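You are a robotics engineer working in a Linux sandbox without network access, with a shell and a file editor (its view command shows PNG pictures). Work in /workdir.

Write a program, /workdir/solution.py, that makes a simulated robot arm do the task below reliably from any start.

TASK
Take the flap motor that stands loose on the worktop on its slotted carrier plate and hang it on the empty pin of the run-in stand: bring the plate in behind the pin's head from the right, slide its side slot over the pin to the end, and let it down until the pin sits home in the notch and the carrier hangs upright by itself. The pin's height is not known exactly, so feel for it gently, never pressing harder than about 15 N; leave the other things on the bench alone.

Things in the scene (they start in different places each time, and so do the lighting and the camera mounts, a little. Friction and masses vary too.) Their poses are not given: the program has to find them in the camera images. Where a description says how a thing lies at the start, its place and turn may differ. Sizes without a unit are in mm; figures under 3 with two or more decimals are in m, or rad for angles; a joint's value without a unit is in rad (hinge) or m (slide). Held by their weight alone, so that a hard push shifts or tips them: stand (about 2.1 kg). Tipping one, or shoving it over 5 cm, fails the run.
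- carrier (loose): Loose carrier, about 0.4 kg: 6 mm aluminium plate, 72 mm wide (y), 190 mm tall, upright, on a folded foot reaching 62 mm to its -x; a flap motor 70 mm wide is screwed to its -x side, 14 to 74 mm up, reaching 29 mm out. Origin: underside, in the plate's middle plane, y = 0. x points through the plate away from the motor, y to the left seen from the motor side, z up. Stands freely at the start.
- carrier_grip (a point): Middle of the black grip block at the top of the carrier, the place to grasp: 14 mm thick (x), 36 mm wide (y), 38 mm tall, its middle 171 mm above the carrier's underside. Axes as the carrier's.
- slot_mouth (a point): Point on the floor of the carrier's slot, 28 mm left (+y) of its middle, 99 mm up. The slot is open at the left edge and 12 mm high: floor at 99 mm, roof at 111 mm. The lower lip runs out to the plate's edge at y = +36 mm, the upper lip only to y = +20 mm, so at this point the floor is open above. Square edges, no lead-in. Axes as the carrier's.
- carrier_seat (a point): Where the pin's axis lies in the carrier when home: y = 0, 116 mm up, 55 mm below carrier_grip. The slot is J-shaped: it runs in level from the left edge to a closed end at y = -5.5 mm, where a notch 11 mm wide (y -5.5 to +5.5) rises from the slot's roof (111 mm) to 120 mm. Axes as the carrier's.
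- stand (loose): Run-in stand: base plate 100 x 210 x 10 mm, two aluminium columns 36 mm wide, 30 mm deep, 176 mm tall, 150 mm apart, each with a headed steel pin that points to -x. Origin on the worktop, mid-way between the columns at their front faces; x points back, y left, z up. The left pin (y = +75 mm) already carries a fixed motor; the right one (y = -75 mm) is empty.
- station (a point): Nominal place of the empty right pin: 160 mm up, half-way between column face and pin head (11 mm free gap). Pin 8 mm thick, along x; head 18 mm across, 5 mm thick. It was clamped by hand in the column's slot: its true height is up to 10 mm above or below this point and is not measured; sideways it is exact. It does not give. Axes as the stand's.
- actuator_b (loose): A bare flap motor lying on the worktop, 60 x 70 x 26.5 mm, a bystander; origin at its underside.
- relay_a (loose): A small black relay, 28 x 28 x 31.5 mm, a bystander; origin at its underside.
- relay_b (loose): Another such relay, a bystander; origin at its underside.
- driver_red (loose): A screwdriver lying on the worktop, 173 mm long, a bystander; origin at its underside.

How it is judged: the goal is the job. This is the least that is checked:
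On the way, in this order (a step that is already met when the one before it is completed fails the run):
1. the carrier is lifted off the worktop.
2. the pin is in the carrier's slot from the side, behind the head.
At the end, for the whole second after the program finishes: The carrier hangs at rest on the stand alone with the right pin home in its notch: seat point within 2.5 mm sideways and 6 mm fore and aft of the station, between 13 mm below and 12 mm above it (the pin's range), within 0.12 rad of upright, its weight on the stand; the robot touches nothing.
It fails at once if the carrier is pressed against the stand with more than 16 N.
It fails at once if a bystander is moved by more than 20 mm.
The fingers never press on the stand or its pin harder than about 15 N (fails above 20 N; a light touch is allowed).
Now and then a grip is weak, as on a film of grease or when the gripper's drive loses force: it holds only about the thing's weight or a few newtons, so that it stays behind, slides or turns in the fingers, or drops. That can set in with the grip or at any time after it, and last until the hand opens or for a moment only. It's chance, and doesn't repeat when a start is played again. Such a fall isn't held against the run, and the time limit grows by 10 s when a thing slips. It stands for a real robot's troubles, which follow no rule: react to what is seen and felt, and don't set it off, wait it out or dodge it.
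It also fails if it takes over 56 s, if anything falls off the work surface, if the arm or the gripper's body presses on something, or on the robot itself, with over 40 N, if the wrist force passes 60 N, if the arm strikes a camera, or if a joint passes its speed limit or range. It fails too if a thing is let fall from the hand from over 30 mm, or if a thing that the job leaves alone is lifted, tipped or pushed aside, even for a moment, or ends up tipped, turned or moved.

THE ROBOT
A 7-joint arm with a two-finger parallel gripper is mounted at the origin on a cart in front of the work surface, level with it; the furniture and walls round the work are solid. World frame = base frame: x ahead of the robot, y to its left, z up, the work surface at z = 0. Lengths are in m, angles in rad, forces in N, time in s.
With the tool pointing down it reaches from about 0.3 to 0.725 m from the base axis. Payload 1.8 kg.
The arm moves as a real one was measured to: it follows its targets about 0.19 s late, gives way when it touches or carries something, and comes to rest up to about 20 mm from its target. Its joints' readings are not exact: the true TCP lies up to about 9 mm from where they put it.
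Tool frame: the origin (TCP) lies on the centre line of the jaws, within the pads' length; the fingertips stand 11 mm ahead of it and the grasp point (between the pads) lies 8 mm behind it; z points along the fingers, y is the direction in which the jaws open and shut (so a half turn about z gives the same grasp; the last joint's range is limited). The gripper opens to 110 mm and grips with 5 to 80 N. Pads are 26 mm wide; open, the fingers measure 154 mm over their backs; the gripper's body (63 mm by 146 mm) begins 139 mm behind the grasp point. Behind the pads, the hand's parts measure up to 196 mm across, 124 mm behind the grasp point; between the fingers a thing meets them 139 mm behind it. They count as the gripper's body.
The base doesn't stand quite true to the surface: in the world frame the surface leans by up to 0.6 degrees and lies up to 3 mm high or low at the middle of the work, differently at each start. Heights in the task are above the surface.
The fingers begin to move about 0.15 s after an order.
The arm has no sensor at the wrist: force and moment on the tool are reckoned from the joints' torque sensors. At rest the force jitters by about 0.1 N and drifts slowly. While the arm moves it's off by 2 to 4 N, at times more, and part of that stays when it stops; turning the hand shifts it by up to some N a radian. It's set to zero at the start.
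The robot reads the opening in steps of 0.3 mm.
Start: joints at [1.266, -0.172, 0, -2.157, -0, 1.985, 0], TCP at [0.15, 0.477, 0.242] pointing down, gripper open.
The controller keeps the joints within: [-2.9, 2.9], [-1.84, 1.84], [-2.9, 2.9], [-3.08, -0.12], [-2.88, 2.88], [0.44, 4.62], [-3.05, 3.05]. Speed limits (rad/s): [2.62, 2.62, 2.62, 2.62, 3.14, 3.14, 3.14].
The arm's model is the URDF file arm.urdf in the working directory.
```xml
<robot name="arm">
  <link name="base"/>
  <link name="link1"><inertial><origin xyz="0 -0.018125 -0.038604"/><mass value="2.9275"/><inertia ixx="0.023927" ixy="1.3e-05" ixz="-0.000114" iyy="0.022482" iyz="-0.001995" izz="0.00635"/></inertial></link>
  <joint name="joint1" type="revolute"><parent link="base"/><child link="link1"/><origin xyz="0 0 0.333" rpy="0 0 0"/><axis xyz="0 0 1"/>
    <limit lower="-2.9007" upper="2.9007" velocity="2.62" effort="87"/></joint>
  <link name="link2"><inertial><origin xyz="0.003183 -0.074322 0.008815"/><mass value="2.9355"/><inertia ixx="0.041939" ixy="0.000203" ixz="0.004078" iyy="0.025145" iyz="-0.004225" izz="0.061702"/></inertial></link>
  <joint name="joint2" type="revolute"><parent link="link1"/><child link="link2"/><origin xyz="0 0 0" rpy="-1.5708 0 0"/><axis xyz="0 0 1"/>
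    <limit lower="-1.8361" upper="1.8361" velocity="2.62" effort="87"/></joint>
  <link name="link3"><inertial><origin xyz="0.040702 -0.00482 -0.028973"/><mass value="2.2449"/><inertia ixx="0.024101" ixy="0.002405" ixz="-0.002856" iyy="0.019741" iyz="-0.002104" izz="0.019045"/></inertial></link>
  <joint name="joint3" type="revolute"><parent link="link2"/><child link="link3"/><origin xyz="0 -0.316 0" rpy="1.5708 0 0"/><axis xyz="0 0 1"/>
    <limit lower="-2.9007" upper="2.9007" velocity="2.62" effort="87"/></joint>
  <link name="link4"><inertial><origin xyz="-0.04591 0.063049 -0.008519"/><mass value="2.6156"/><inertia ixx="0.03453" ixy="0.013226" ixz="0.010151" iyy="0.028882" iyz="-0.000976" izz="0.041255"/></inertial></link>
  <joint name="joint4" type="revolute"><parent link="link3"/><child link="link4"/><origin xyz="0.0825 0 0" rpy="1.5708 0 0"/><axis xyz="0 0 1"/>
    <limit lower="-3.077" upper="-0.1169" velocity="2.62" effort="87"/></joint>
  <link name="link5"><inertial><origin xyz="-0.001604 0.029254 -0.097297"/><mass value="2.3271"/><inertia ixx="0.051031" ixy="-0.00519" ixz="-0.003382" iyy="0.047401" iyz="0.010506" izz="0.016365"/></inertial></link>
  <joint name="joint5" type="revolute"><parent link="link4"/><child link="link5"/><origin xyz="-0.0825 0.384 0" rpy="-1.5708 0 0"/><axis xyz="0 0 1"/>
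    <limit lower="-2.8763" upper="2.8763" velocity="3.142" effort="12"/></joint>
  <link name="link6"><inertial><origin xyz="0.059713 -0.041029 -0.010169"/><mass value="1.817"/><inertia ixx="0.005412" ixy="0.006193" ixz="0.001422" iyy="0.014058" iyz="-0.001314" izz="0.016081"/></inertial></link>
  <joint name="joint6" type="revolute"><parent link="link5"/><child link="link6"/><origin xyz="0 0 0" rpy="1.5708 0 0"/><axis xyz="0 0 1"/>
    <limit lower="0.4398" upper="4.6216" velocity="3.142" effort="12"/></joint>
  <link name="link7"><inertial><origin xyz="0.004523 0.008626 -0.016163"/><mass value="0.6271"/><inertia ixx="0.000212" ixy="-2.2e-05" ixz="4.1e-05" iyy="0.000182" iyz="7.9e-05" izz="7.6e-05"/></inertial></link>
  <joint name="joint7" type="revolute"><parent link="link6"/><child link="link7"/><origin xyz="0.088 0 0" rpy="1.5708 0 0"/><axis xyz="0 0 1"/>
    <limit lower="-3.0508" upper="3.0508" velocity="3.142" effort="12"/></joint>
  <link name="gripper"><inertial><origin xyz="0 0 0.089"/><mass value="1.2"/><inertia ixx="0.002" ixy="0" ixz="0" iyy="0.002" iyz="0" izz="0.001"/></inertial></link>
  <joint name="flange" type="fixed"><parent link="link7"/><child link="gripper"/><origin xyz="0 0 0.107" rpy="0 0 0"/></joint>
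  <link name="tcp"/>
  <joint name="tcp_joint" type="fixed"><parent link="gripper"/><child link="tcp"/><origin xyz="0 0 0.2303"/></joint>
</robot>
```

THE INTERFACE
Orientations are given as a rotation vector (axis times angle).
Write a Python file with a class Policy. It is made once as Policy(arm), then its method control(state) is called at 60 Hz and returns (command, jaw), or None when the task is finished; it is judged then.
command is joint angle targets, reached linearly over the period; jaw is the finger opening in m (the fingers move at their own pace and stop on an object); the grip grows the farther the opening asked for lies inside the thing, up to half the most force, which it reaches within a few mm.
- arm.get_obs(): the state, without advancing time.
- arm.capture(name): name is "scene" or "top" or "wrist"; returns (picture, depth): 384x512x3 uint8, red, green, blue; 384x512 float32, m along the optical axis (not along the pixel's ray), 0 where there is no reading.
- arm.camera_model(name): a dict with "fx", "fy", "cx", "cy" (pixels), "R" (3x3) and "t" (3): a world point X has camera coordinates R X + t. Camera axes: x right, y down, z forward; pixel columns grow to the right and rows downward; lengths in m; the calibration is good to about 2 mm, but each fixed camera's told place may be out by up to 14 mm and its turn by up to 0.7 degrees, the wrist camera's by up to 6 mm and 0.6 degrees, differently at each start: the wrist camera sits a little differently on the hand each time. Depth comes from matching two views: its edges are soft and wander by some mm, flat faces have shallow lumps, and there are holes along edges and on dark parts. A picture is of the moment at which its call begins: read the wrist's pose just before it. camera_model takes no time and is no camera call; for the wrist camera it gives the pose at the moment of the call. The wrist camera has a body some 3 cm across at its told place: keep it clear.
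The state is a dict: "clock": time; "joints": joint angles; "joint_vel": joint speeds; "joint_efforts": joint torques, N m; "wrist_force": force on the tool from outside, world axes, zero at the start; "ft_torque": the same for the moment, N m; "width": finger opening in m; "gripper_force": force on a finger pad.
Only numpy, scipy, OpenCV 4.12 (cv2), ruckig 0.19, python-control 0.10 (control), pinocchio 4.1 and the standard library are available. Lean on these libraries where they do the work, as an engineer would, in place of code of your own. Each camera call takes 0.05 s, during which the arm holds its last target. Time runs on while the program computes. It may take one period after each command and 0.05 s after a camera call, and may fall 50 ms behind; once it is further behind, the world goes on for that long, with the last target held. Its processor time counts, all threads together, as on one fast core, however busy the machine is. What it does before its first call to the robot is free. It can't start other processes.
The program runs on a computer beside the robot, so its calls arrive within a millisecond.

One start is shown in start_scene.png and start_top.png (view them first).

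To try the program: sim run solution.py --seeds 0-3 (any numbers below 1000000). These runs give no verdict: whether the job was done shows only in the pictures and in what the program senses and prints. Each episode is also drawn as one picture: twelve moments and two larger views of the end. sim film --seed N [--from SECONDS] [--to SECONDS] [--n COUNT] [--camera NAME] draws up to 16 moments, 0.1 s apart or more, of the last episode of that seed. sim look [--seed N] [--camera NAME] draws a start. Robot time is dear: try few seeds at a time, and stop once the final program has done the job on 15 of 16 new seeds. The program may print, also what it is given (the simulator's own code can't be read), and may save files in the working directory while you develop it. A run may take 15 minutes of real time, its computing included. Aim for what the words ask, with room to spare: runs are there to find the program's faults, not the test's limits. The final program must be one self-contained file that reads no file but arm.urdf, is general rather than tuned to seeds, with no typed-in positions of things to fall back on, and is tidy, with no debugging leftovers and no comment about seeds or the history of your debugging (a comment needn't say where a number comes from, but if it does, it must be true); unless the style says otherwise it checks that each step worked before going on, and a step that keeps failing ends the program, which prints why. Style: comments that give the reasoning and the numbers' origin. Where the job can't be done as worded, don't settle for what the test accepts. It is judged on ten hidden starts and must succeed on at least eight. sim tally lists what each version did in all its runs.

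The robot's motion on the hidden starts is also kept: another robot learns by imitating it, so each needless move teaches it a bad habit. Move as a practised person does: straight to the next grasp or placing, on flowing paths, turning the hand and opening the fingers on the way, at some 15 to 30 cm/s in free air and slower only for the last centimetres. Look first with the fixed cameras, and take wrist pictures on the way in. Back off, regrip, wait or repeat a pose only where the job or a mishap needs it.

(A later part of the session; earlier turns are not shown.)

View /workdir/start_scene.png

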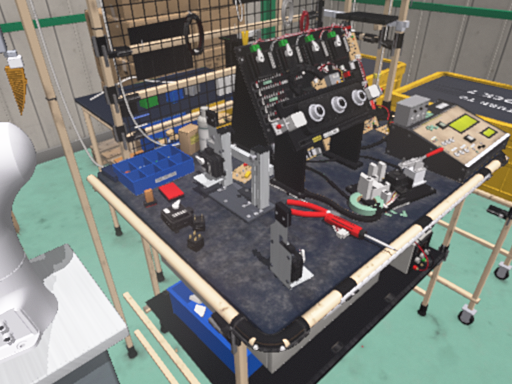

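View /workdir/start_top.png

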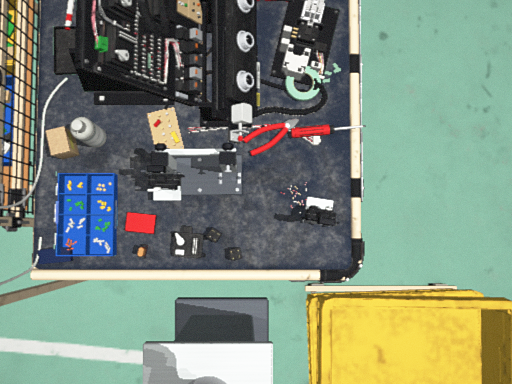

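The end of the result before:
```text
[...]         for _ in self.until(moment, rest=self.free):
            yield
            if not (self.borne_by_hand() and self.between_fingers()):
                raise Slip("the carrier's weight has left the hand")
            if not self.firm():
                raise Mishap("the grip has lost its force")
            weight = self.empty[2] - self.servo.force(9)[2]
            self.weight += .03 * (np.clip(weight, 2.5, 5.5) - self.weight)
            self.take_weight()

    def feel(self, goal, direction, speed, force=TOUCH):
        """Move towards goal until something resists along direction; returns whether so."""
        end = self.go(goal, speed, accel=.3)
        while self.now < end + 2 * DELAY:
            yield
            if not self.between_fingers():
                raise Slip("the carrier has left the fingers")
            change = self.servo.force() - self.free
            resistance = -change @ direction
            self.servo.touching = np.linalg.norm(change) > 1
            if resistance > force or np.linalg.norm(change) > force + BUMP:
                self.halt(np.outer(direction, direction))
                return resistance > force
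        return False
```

```bash
cd /workdir && md5sum solution.py && sim run solution.py --seeds 108-115 2>&1 | tail -60
```

```text
52ca813eb6edbe3019ee7cffe41ff45c  solution.py
seed 108: ran (13.75 s)
  peaks (forces smoothed over 0.04 s; joint_speed as a share of its limit): {'wrist_N': 6.23, 'joint_speed': 0.62}
  printed:
    The carrier hangs on the pin, felt 168.7 mm up.
seed 109: ran (14.02 s)
  peaks (forces smoothed over 0.04 s; joint_speed as a share of its limit): {'wrist_N': 6.17, 'joint_speed': 0.65}
  printed:
    The carrier hangs on the pin, felt 162.1 mm up.
seed 110: ran (13.12 s)
  peaks (forces smoothed over 0.04 s; joint_speed as a share of its limit): {'wrist_N': 6.33, 'joint_speed': 0.51}
  printed:
    The carrier hangs on the pin, felt 168.8 mm up.
seed 111: ran (13.97 s)
  peaks (forces smoothed over 0.04 s; joint_speed as a share of its limit): {'wrist_N': 6.4, 'joint_speed': 0.64}
  printed:
    The carrier hangs on the pin, felt 165.8 mm up.
seed 112: ran (13.38 s)
  peaks (forces smoothed over 0.04 s; joint_speed as a share of its limit): {'wrist_N': 6.95, 'joint_speed': 0.35}
  printed:
    The carrier hangs on the pin, felt 164.6 mm up.
seed 113: ran (12.98 s)
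  peaks (forces smoothed over 0.04 s; joint_speed as a share of its limit): {'wrist_N': 5.92, 'joint_speed': 0.38}
  printed:
    The carrier hangs on the pin, felt 159.6 mm up.
seed 114: ran (14.6 s)
  peaks (forces smoothed over 0.04 s; joint_speed as a share of its limit): {'wrist_N': 6.16, 'joint_speed': 0.67}
  printed:
    The carrier hangs on the pin, felt 162.4 mm up.
seed 115: ran (15.55 s)
  peaks (forces smoothed over 0.04 s; joint_speed as a share of its limit): {'wrist_N': 6.28, 'joint_speed': 0.67}
  printed:
    The carrier hangs on the pin, felt 157.3 mm up.
seed 108 drawn, picture: /workdir/pics/film_62_108.png
seed 109 drawn, picture: /workdir/pics/film_62_109.png
seed 110 drawn, picture: /workdir/pics/film_62_110.png
seed 111 drawn, picture: /workdir/pics/film_62_111.png
seed 112 drawn, picture: /workdir/pics/film_62_112.png
seed 113 drawn, picture: /workdir/pics/film_62_113.png
seed 114 drawn, picture: /workdir/pics/film_62_114.png
seed 115 drawn, picture: /workdir/pics/film_62_115.png
8 run
```

View /workdir/pics/film_62_115.png

View /workdir/pics/film_62_108.png

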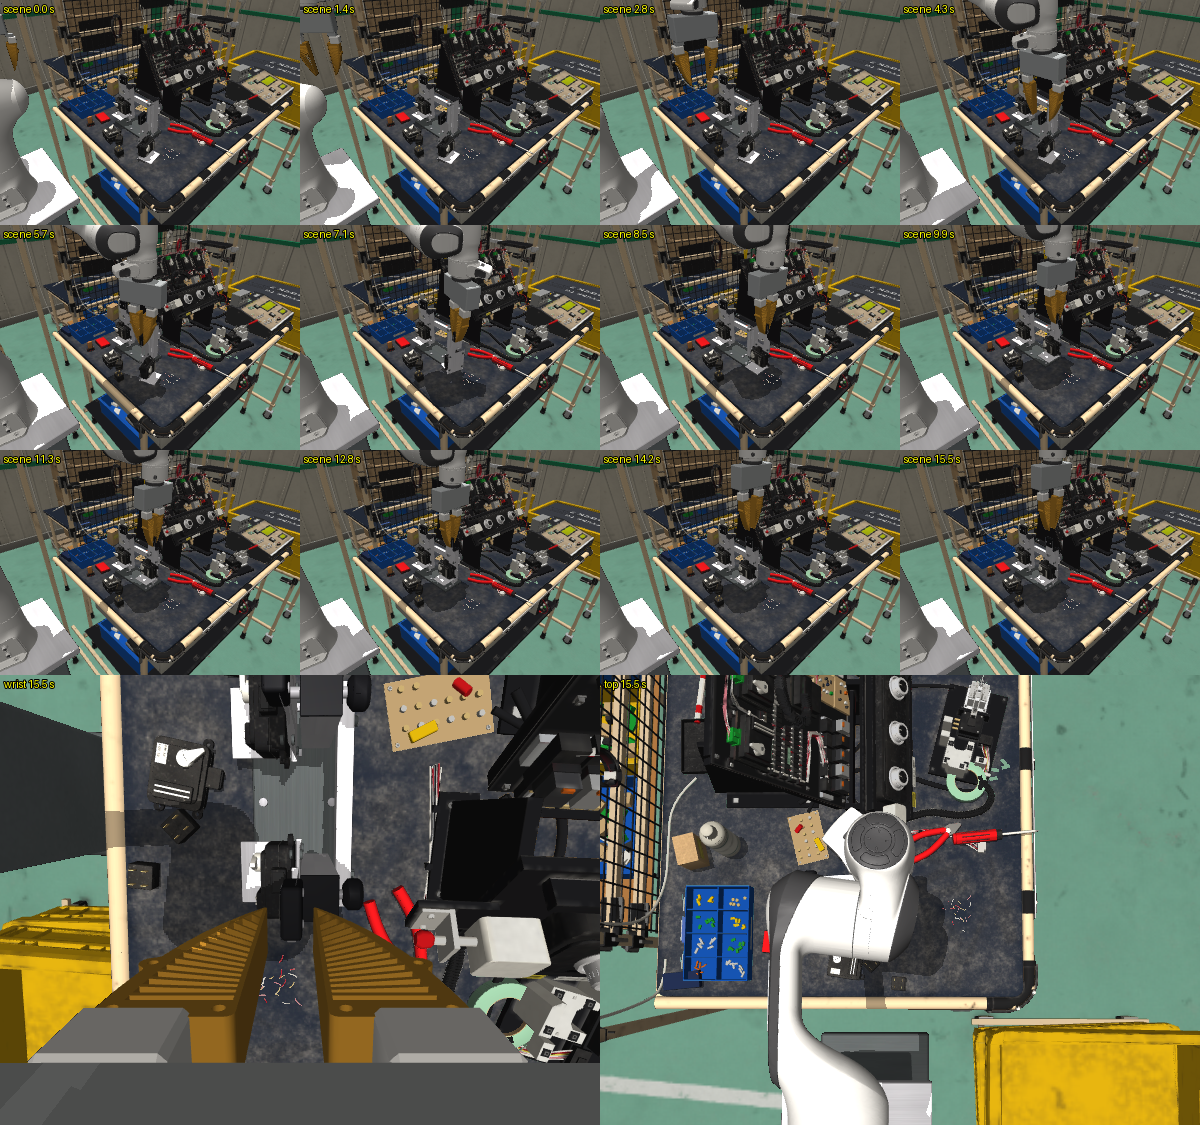

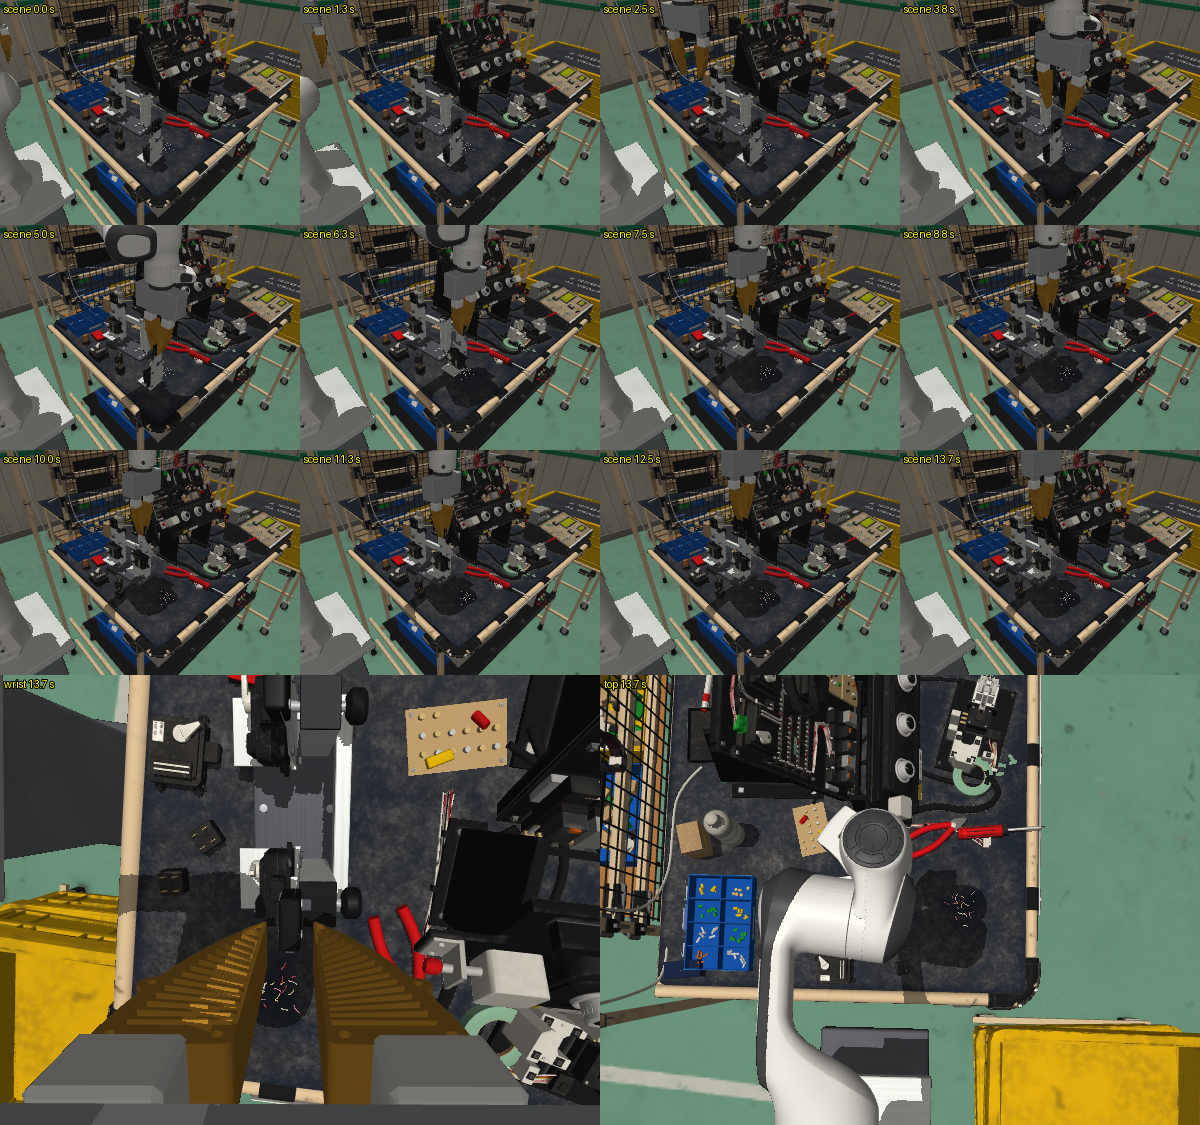

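```bash
cd /workdir && sim run solution.py --seeds 116-123 2>&1 | tail -60
```

```text
seed 116: ran (13.43 s)
  peaks (forces smoothed over 0.04 s; joint_speed as a share of its limit): {'wrist_N': 5.61, 'joint_speed': 0.4}
  printed:
    The carrier hangs on the pin, felt 161.6 mm up.
seed 117: ran (15.67 s)
  peaks (forces smoothed over 0.04 s; joint_speed as a share of its limit): {'wrist_N': 6.58, 'joint_speed': 0.65}
  printed:
    The carrier hangs on the pin, felt 154.7 mm up.
seed 118: ran (14.78 s)
  peaks (forces smoothed over 0.04 s; joint_speed as a share of its limit): {'wrist_N': 6.75, 'joint_speed': 0.66}
  printed:
    The carrier hangs on the pin, felt 167.4 mm up.
seed 119: ran (14.38 s)
  peaks (forces smoothed over 0.04 s; joint_speed as a share of its limit): {'wrist_N': 7.28, 'joint_speed': 0.67}
  printed:
    The carrier hangs on the pin, felt 169.8 mm up.
seed 120: ran (15.4 s)
  peaks (forces smoothed over 0.04 s; joint_speed as a share of its limit): {'wrist_N': 7.03, 'joint_speed': 0.67}
  printed:
    The carrier hangs on the pin, felt 168.0 mm up.
seed 121: ran (15.1 s)
  peaks (forces smoothed over 0.04 s; joint_speed as a share of its limit): {'wrist_N': 6.44, 'joint_speed': 0.67}
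  printed:
    The carrier hangs on the pin, felt 162.3 mm up.
seed 122: ran (13.45 s)
  peaks (forces smoothed over 0.04 s; joint_speed as a share of its limit): {'wrist_N': 5.92, 'joint_speed': 0.35}
  printed:
    The carrier hangs on the pin, felt 152.1 mm up.
seed 123: ran (15.33 s)
  peaks (forces smoothed over 0.04 s; joint_speed as a share of its limit): {'wrist_N': 5.79, 'joint_speed': 0.64}
  printed:
    The carrier hangs on the pin, felt 156.4 mm up.
seed 116 drawn, picture: /workdir/pics/film_70_116.png
seed 117 drawn, picture: /workdir/pics/film_70_117.png
seed 118 drawn, picture: /workdir/pics/film_70_118.png
seed 119 drawn, picture: /workdir/pics/film_70_119.png
seed 120 drawn, picture: /workdir/pics/film_70_120.png
seed 121 drawn, picture: /workdir/pics/film_70_121.png
seed 122 drawn, picture: /workdir/pics/film_70_122.png
seed 123 drawn, picture: /workdir/pics/film_70_123.png
8 run
```

```bash
cd /workdir && md5sum solution.py && sim tally 2>&1 | tail -70; python3 - <<'E'
import cv2, numpy as np, glob
fs=[f'pics/film_62_{s}.png' for s in range(108,116)]+[f'pics/film_70_{s}.png' for s in range(116,124)]
tiles=[]
for f,s in zip(fs,range(108,124)):
    im=cv2.imread(f)[675:1000,130:430].copy()
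    cv2.putText(im,str(s),(5,20),0,.7,(0,255,255),2)
    tiles.append(im)
cv2.imwrite('pics/ends.png',np.vstack([np.hstack(tiles[i*4:i*4+4]) for i in range(4)]))
E
```

View /workdir/pics/ends.png

```text
52ca813eb6edbe3019ee7cffe41ff45c  solution.py
versions 1-6: 30 runs
version 7, dev/inj_a.py: 1 runs, on seeds 10; peak wrist force 7 N, highest fall 0 mm, largest shift of a thing to be left alone 0 mm
version 8, dev/inj_b.py: 1 runs, on seeds 7; peak wrist force 6 N, highest fall 0 mm, largest shift of a thing to be left alone 0 mm
version 9, dev/inj_c.py: 1 runs, on seeds 12; peak wrist force 6 N, highest fall 0 mm, largest shift of a thing to be left alone 0 mm
version 10, dev/inj_d.py: 1 runs, on seeds 13; peak wrist force 7 N, highest fall 0 mm, largest shift of a thing to be left alone 0 mm
version 11, dev/inj_a.py: 2 runs, on seeds 14; peak wrist force 8 N, highest fall 1 mm, largest shift of a thing to be left alone 0 mm
version 12, dev/inj_b.py: 1 runs, on seeds 15; peak wrist force 6 N, highest fall 19 mm, largest shift of a thing to be left alone 9 mm
version 13, dev/inj_c.py: 2 runs, on seeds 16; peak wrist force 57 N, highest fall 0 mm, largest shift of a thing to be left alone 0 mm
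version 14, dev/inj_d.py: 1 runs, on seeds 17; peak wrist force 6 N, highest fall 0 mm, largest shift of a thing to be left alone 0 mm
version 15, dev/inj_b.py: 4 runs, on seeds 2,13,15; peak wrist force 8 N, highest fall 9 mm, largest shift of a thing to be left alone 0 mm
version 16, solution.py: 8 runs, on seeds 100-107; peak wrist force 8 N, highest fall 10 mm, largest shift of a thing to be left alone 0 mm
version 17, dev/rec.py: 1 runs, on seeds 106; peak wrist force 5 N, highest fall 10 mm, largest shift of a thing to be left alone 0 mm
version 18, solution.py as it stands: 17 runs, on seeds 106,108-123; peak wrist force 7 N, highest fall 0 mm, largest shift of a thing to be left alone 0 mm
```

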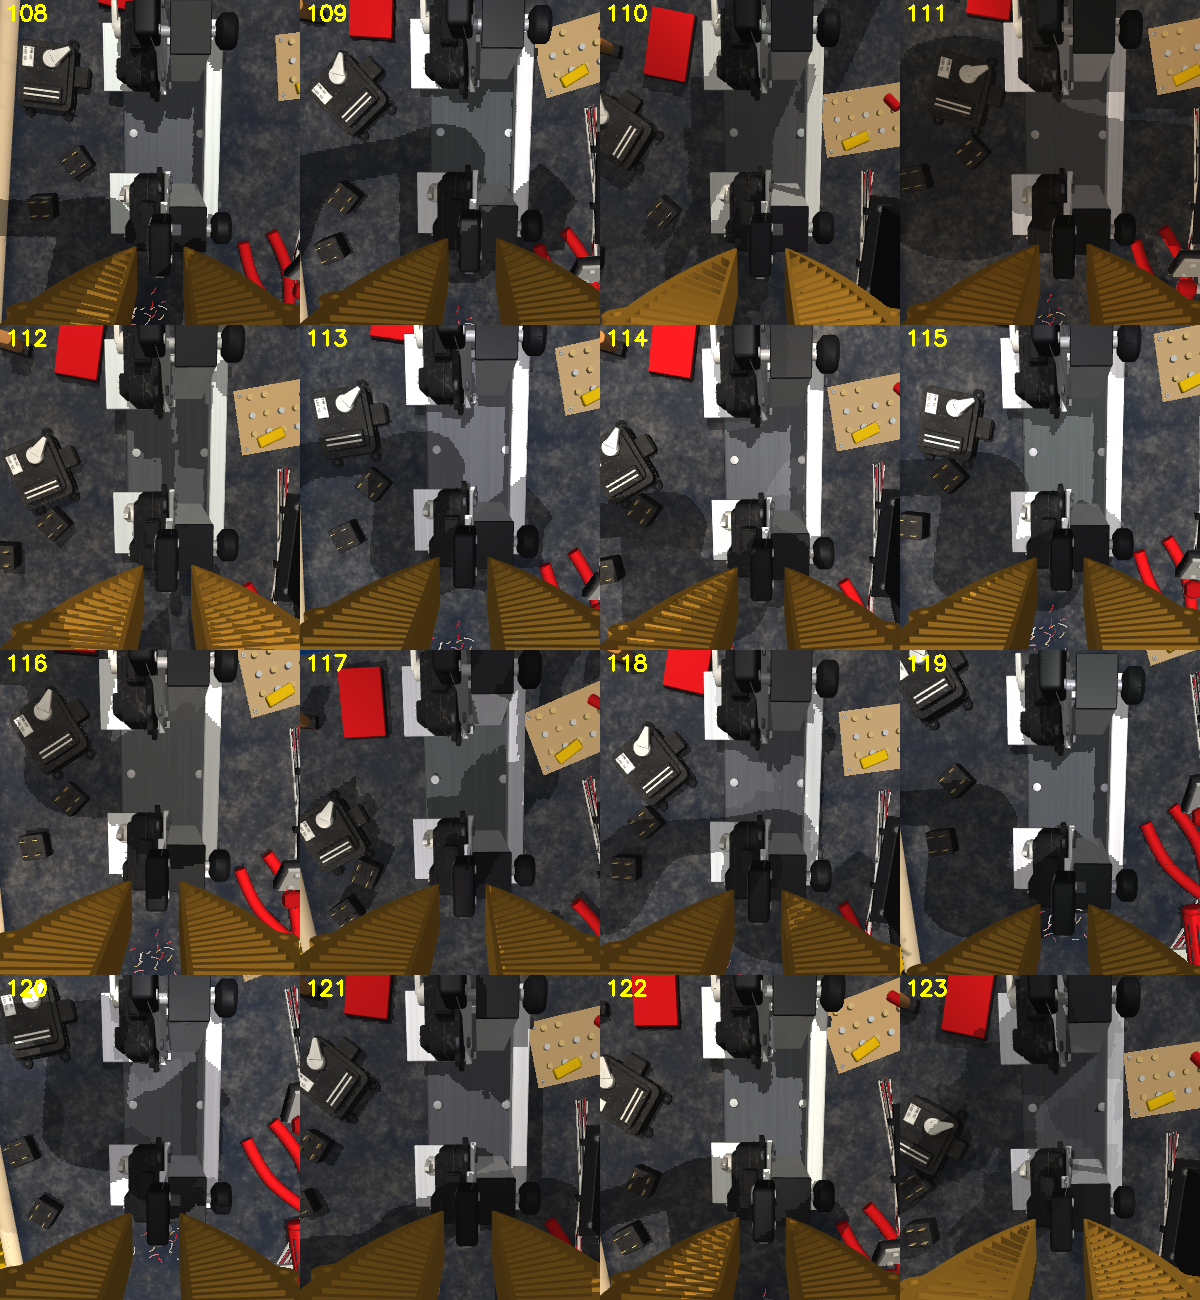

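```bash
cd /tmp/bash_jobs.$UID 2>/dev/null && for f in $(grep -lE "^seed (2|7|10|12|13|14|15|16|17): " */stdout | xargs ls -tr); do echo "== $f"; grep -E -A9 "^seed (2|7|10|12|13|14|15|16|17): " $f | grep -E "^seed [0-9]+: |At [0-9]|Stopped|hangs|wrist_N|Error|fail" | sed 's/peaks (.*limit)//' | cut -c1-170; done | tail -90; ls /workdir/pics | grep -E "_1[4-7].png"
```

```text
== 2a5cedf1fce5
film_35_14.png
film_36_15.png
film_37_16.png
film_38_17.png
film_39_14.png
film_40_15.png
film_41_16.png
film_42_15.png
part_0_15.png
grep: 2a5cedf1fce5: Is a directory
```

View /workdir/pics/film_35_14.png

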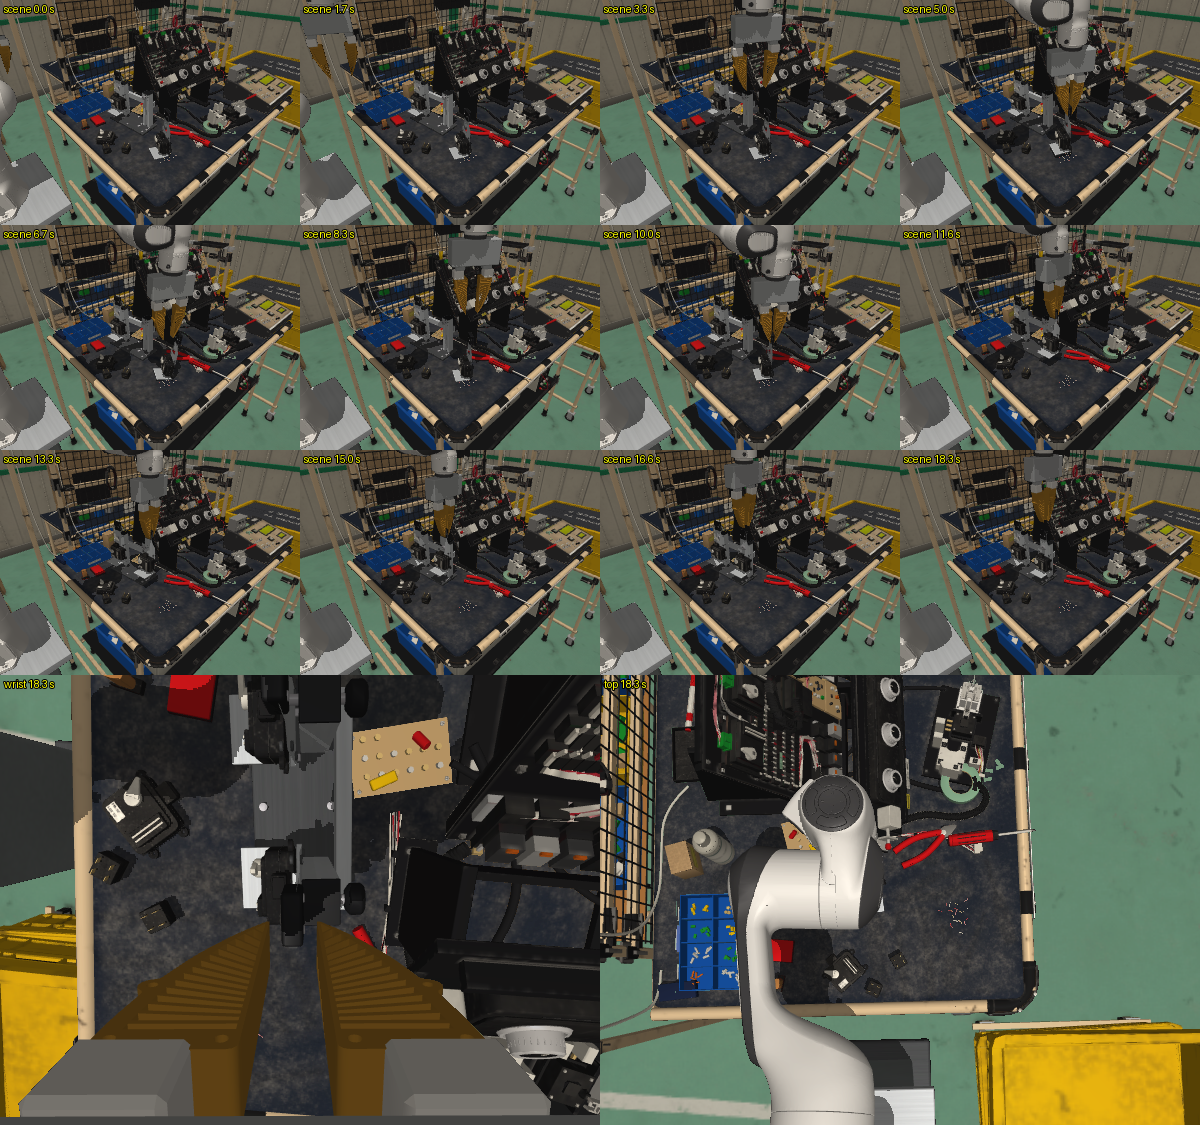

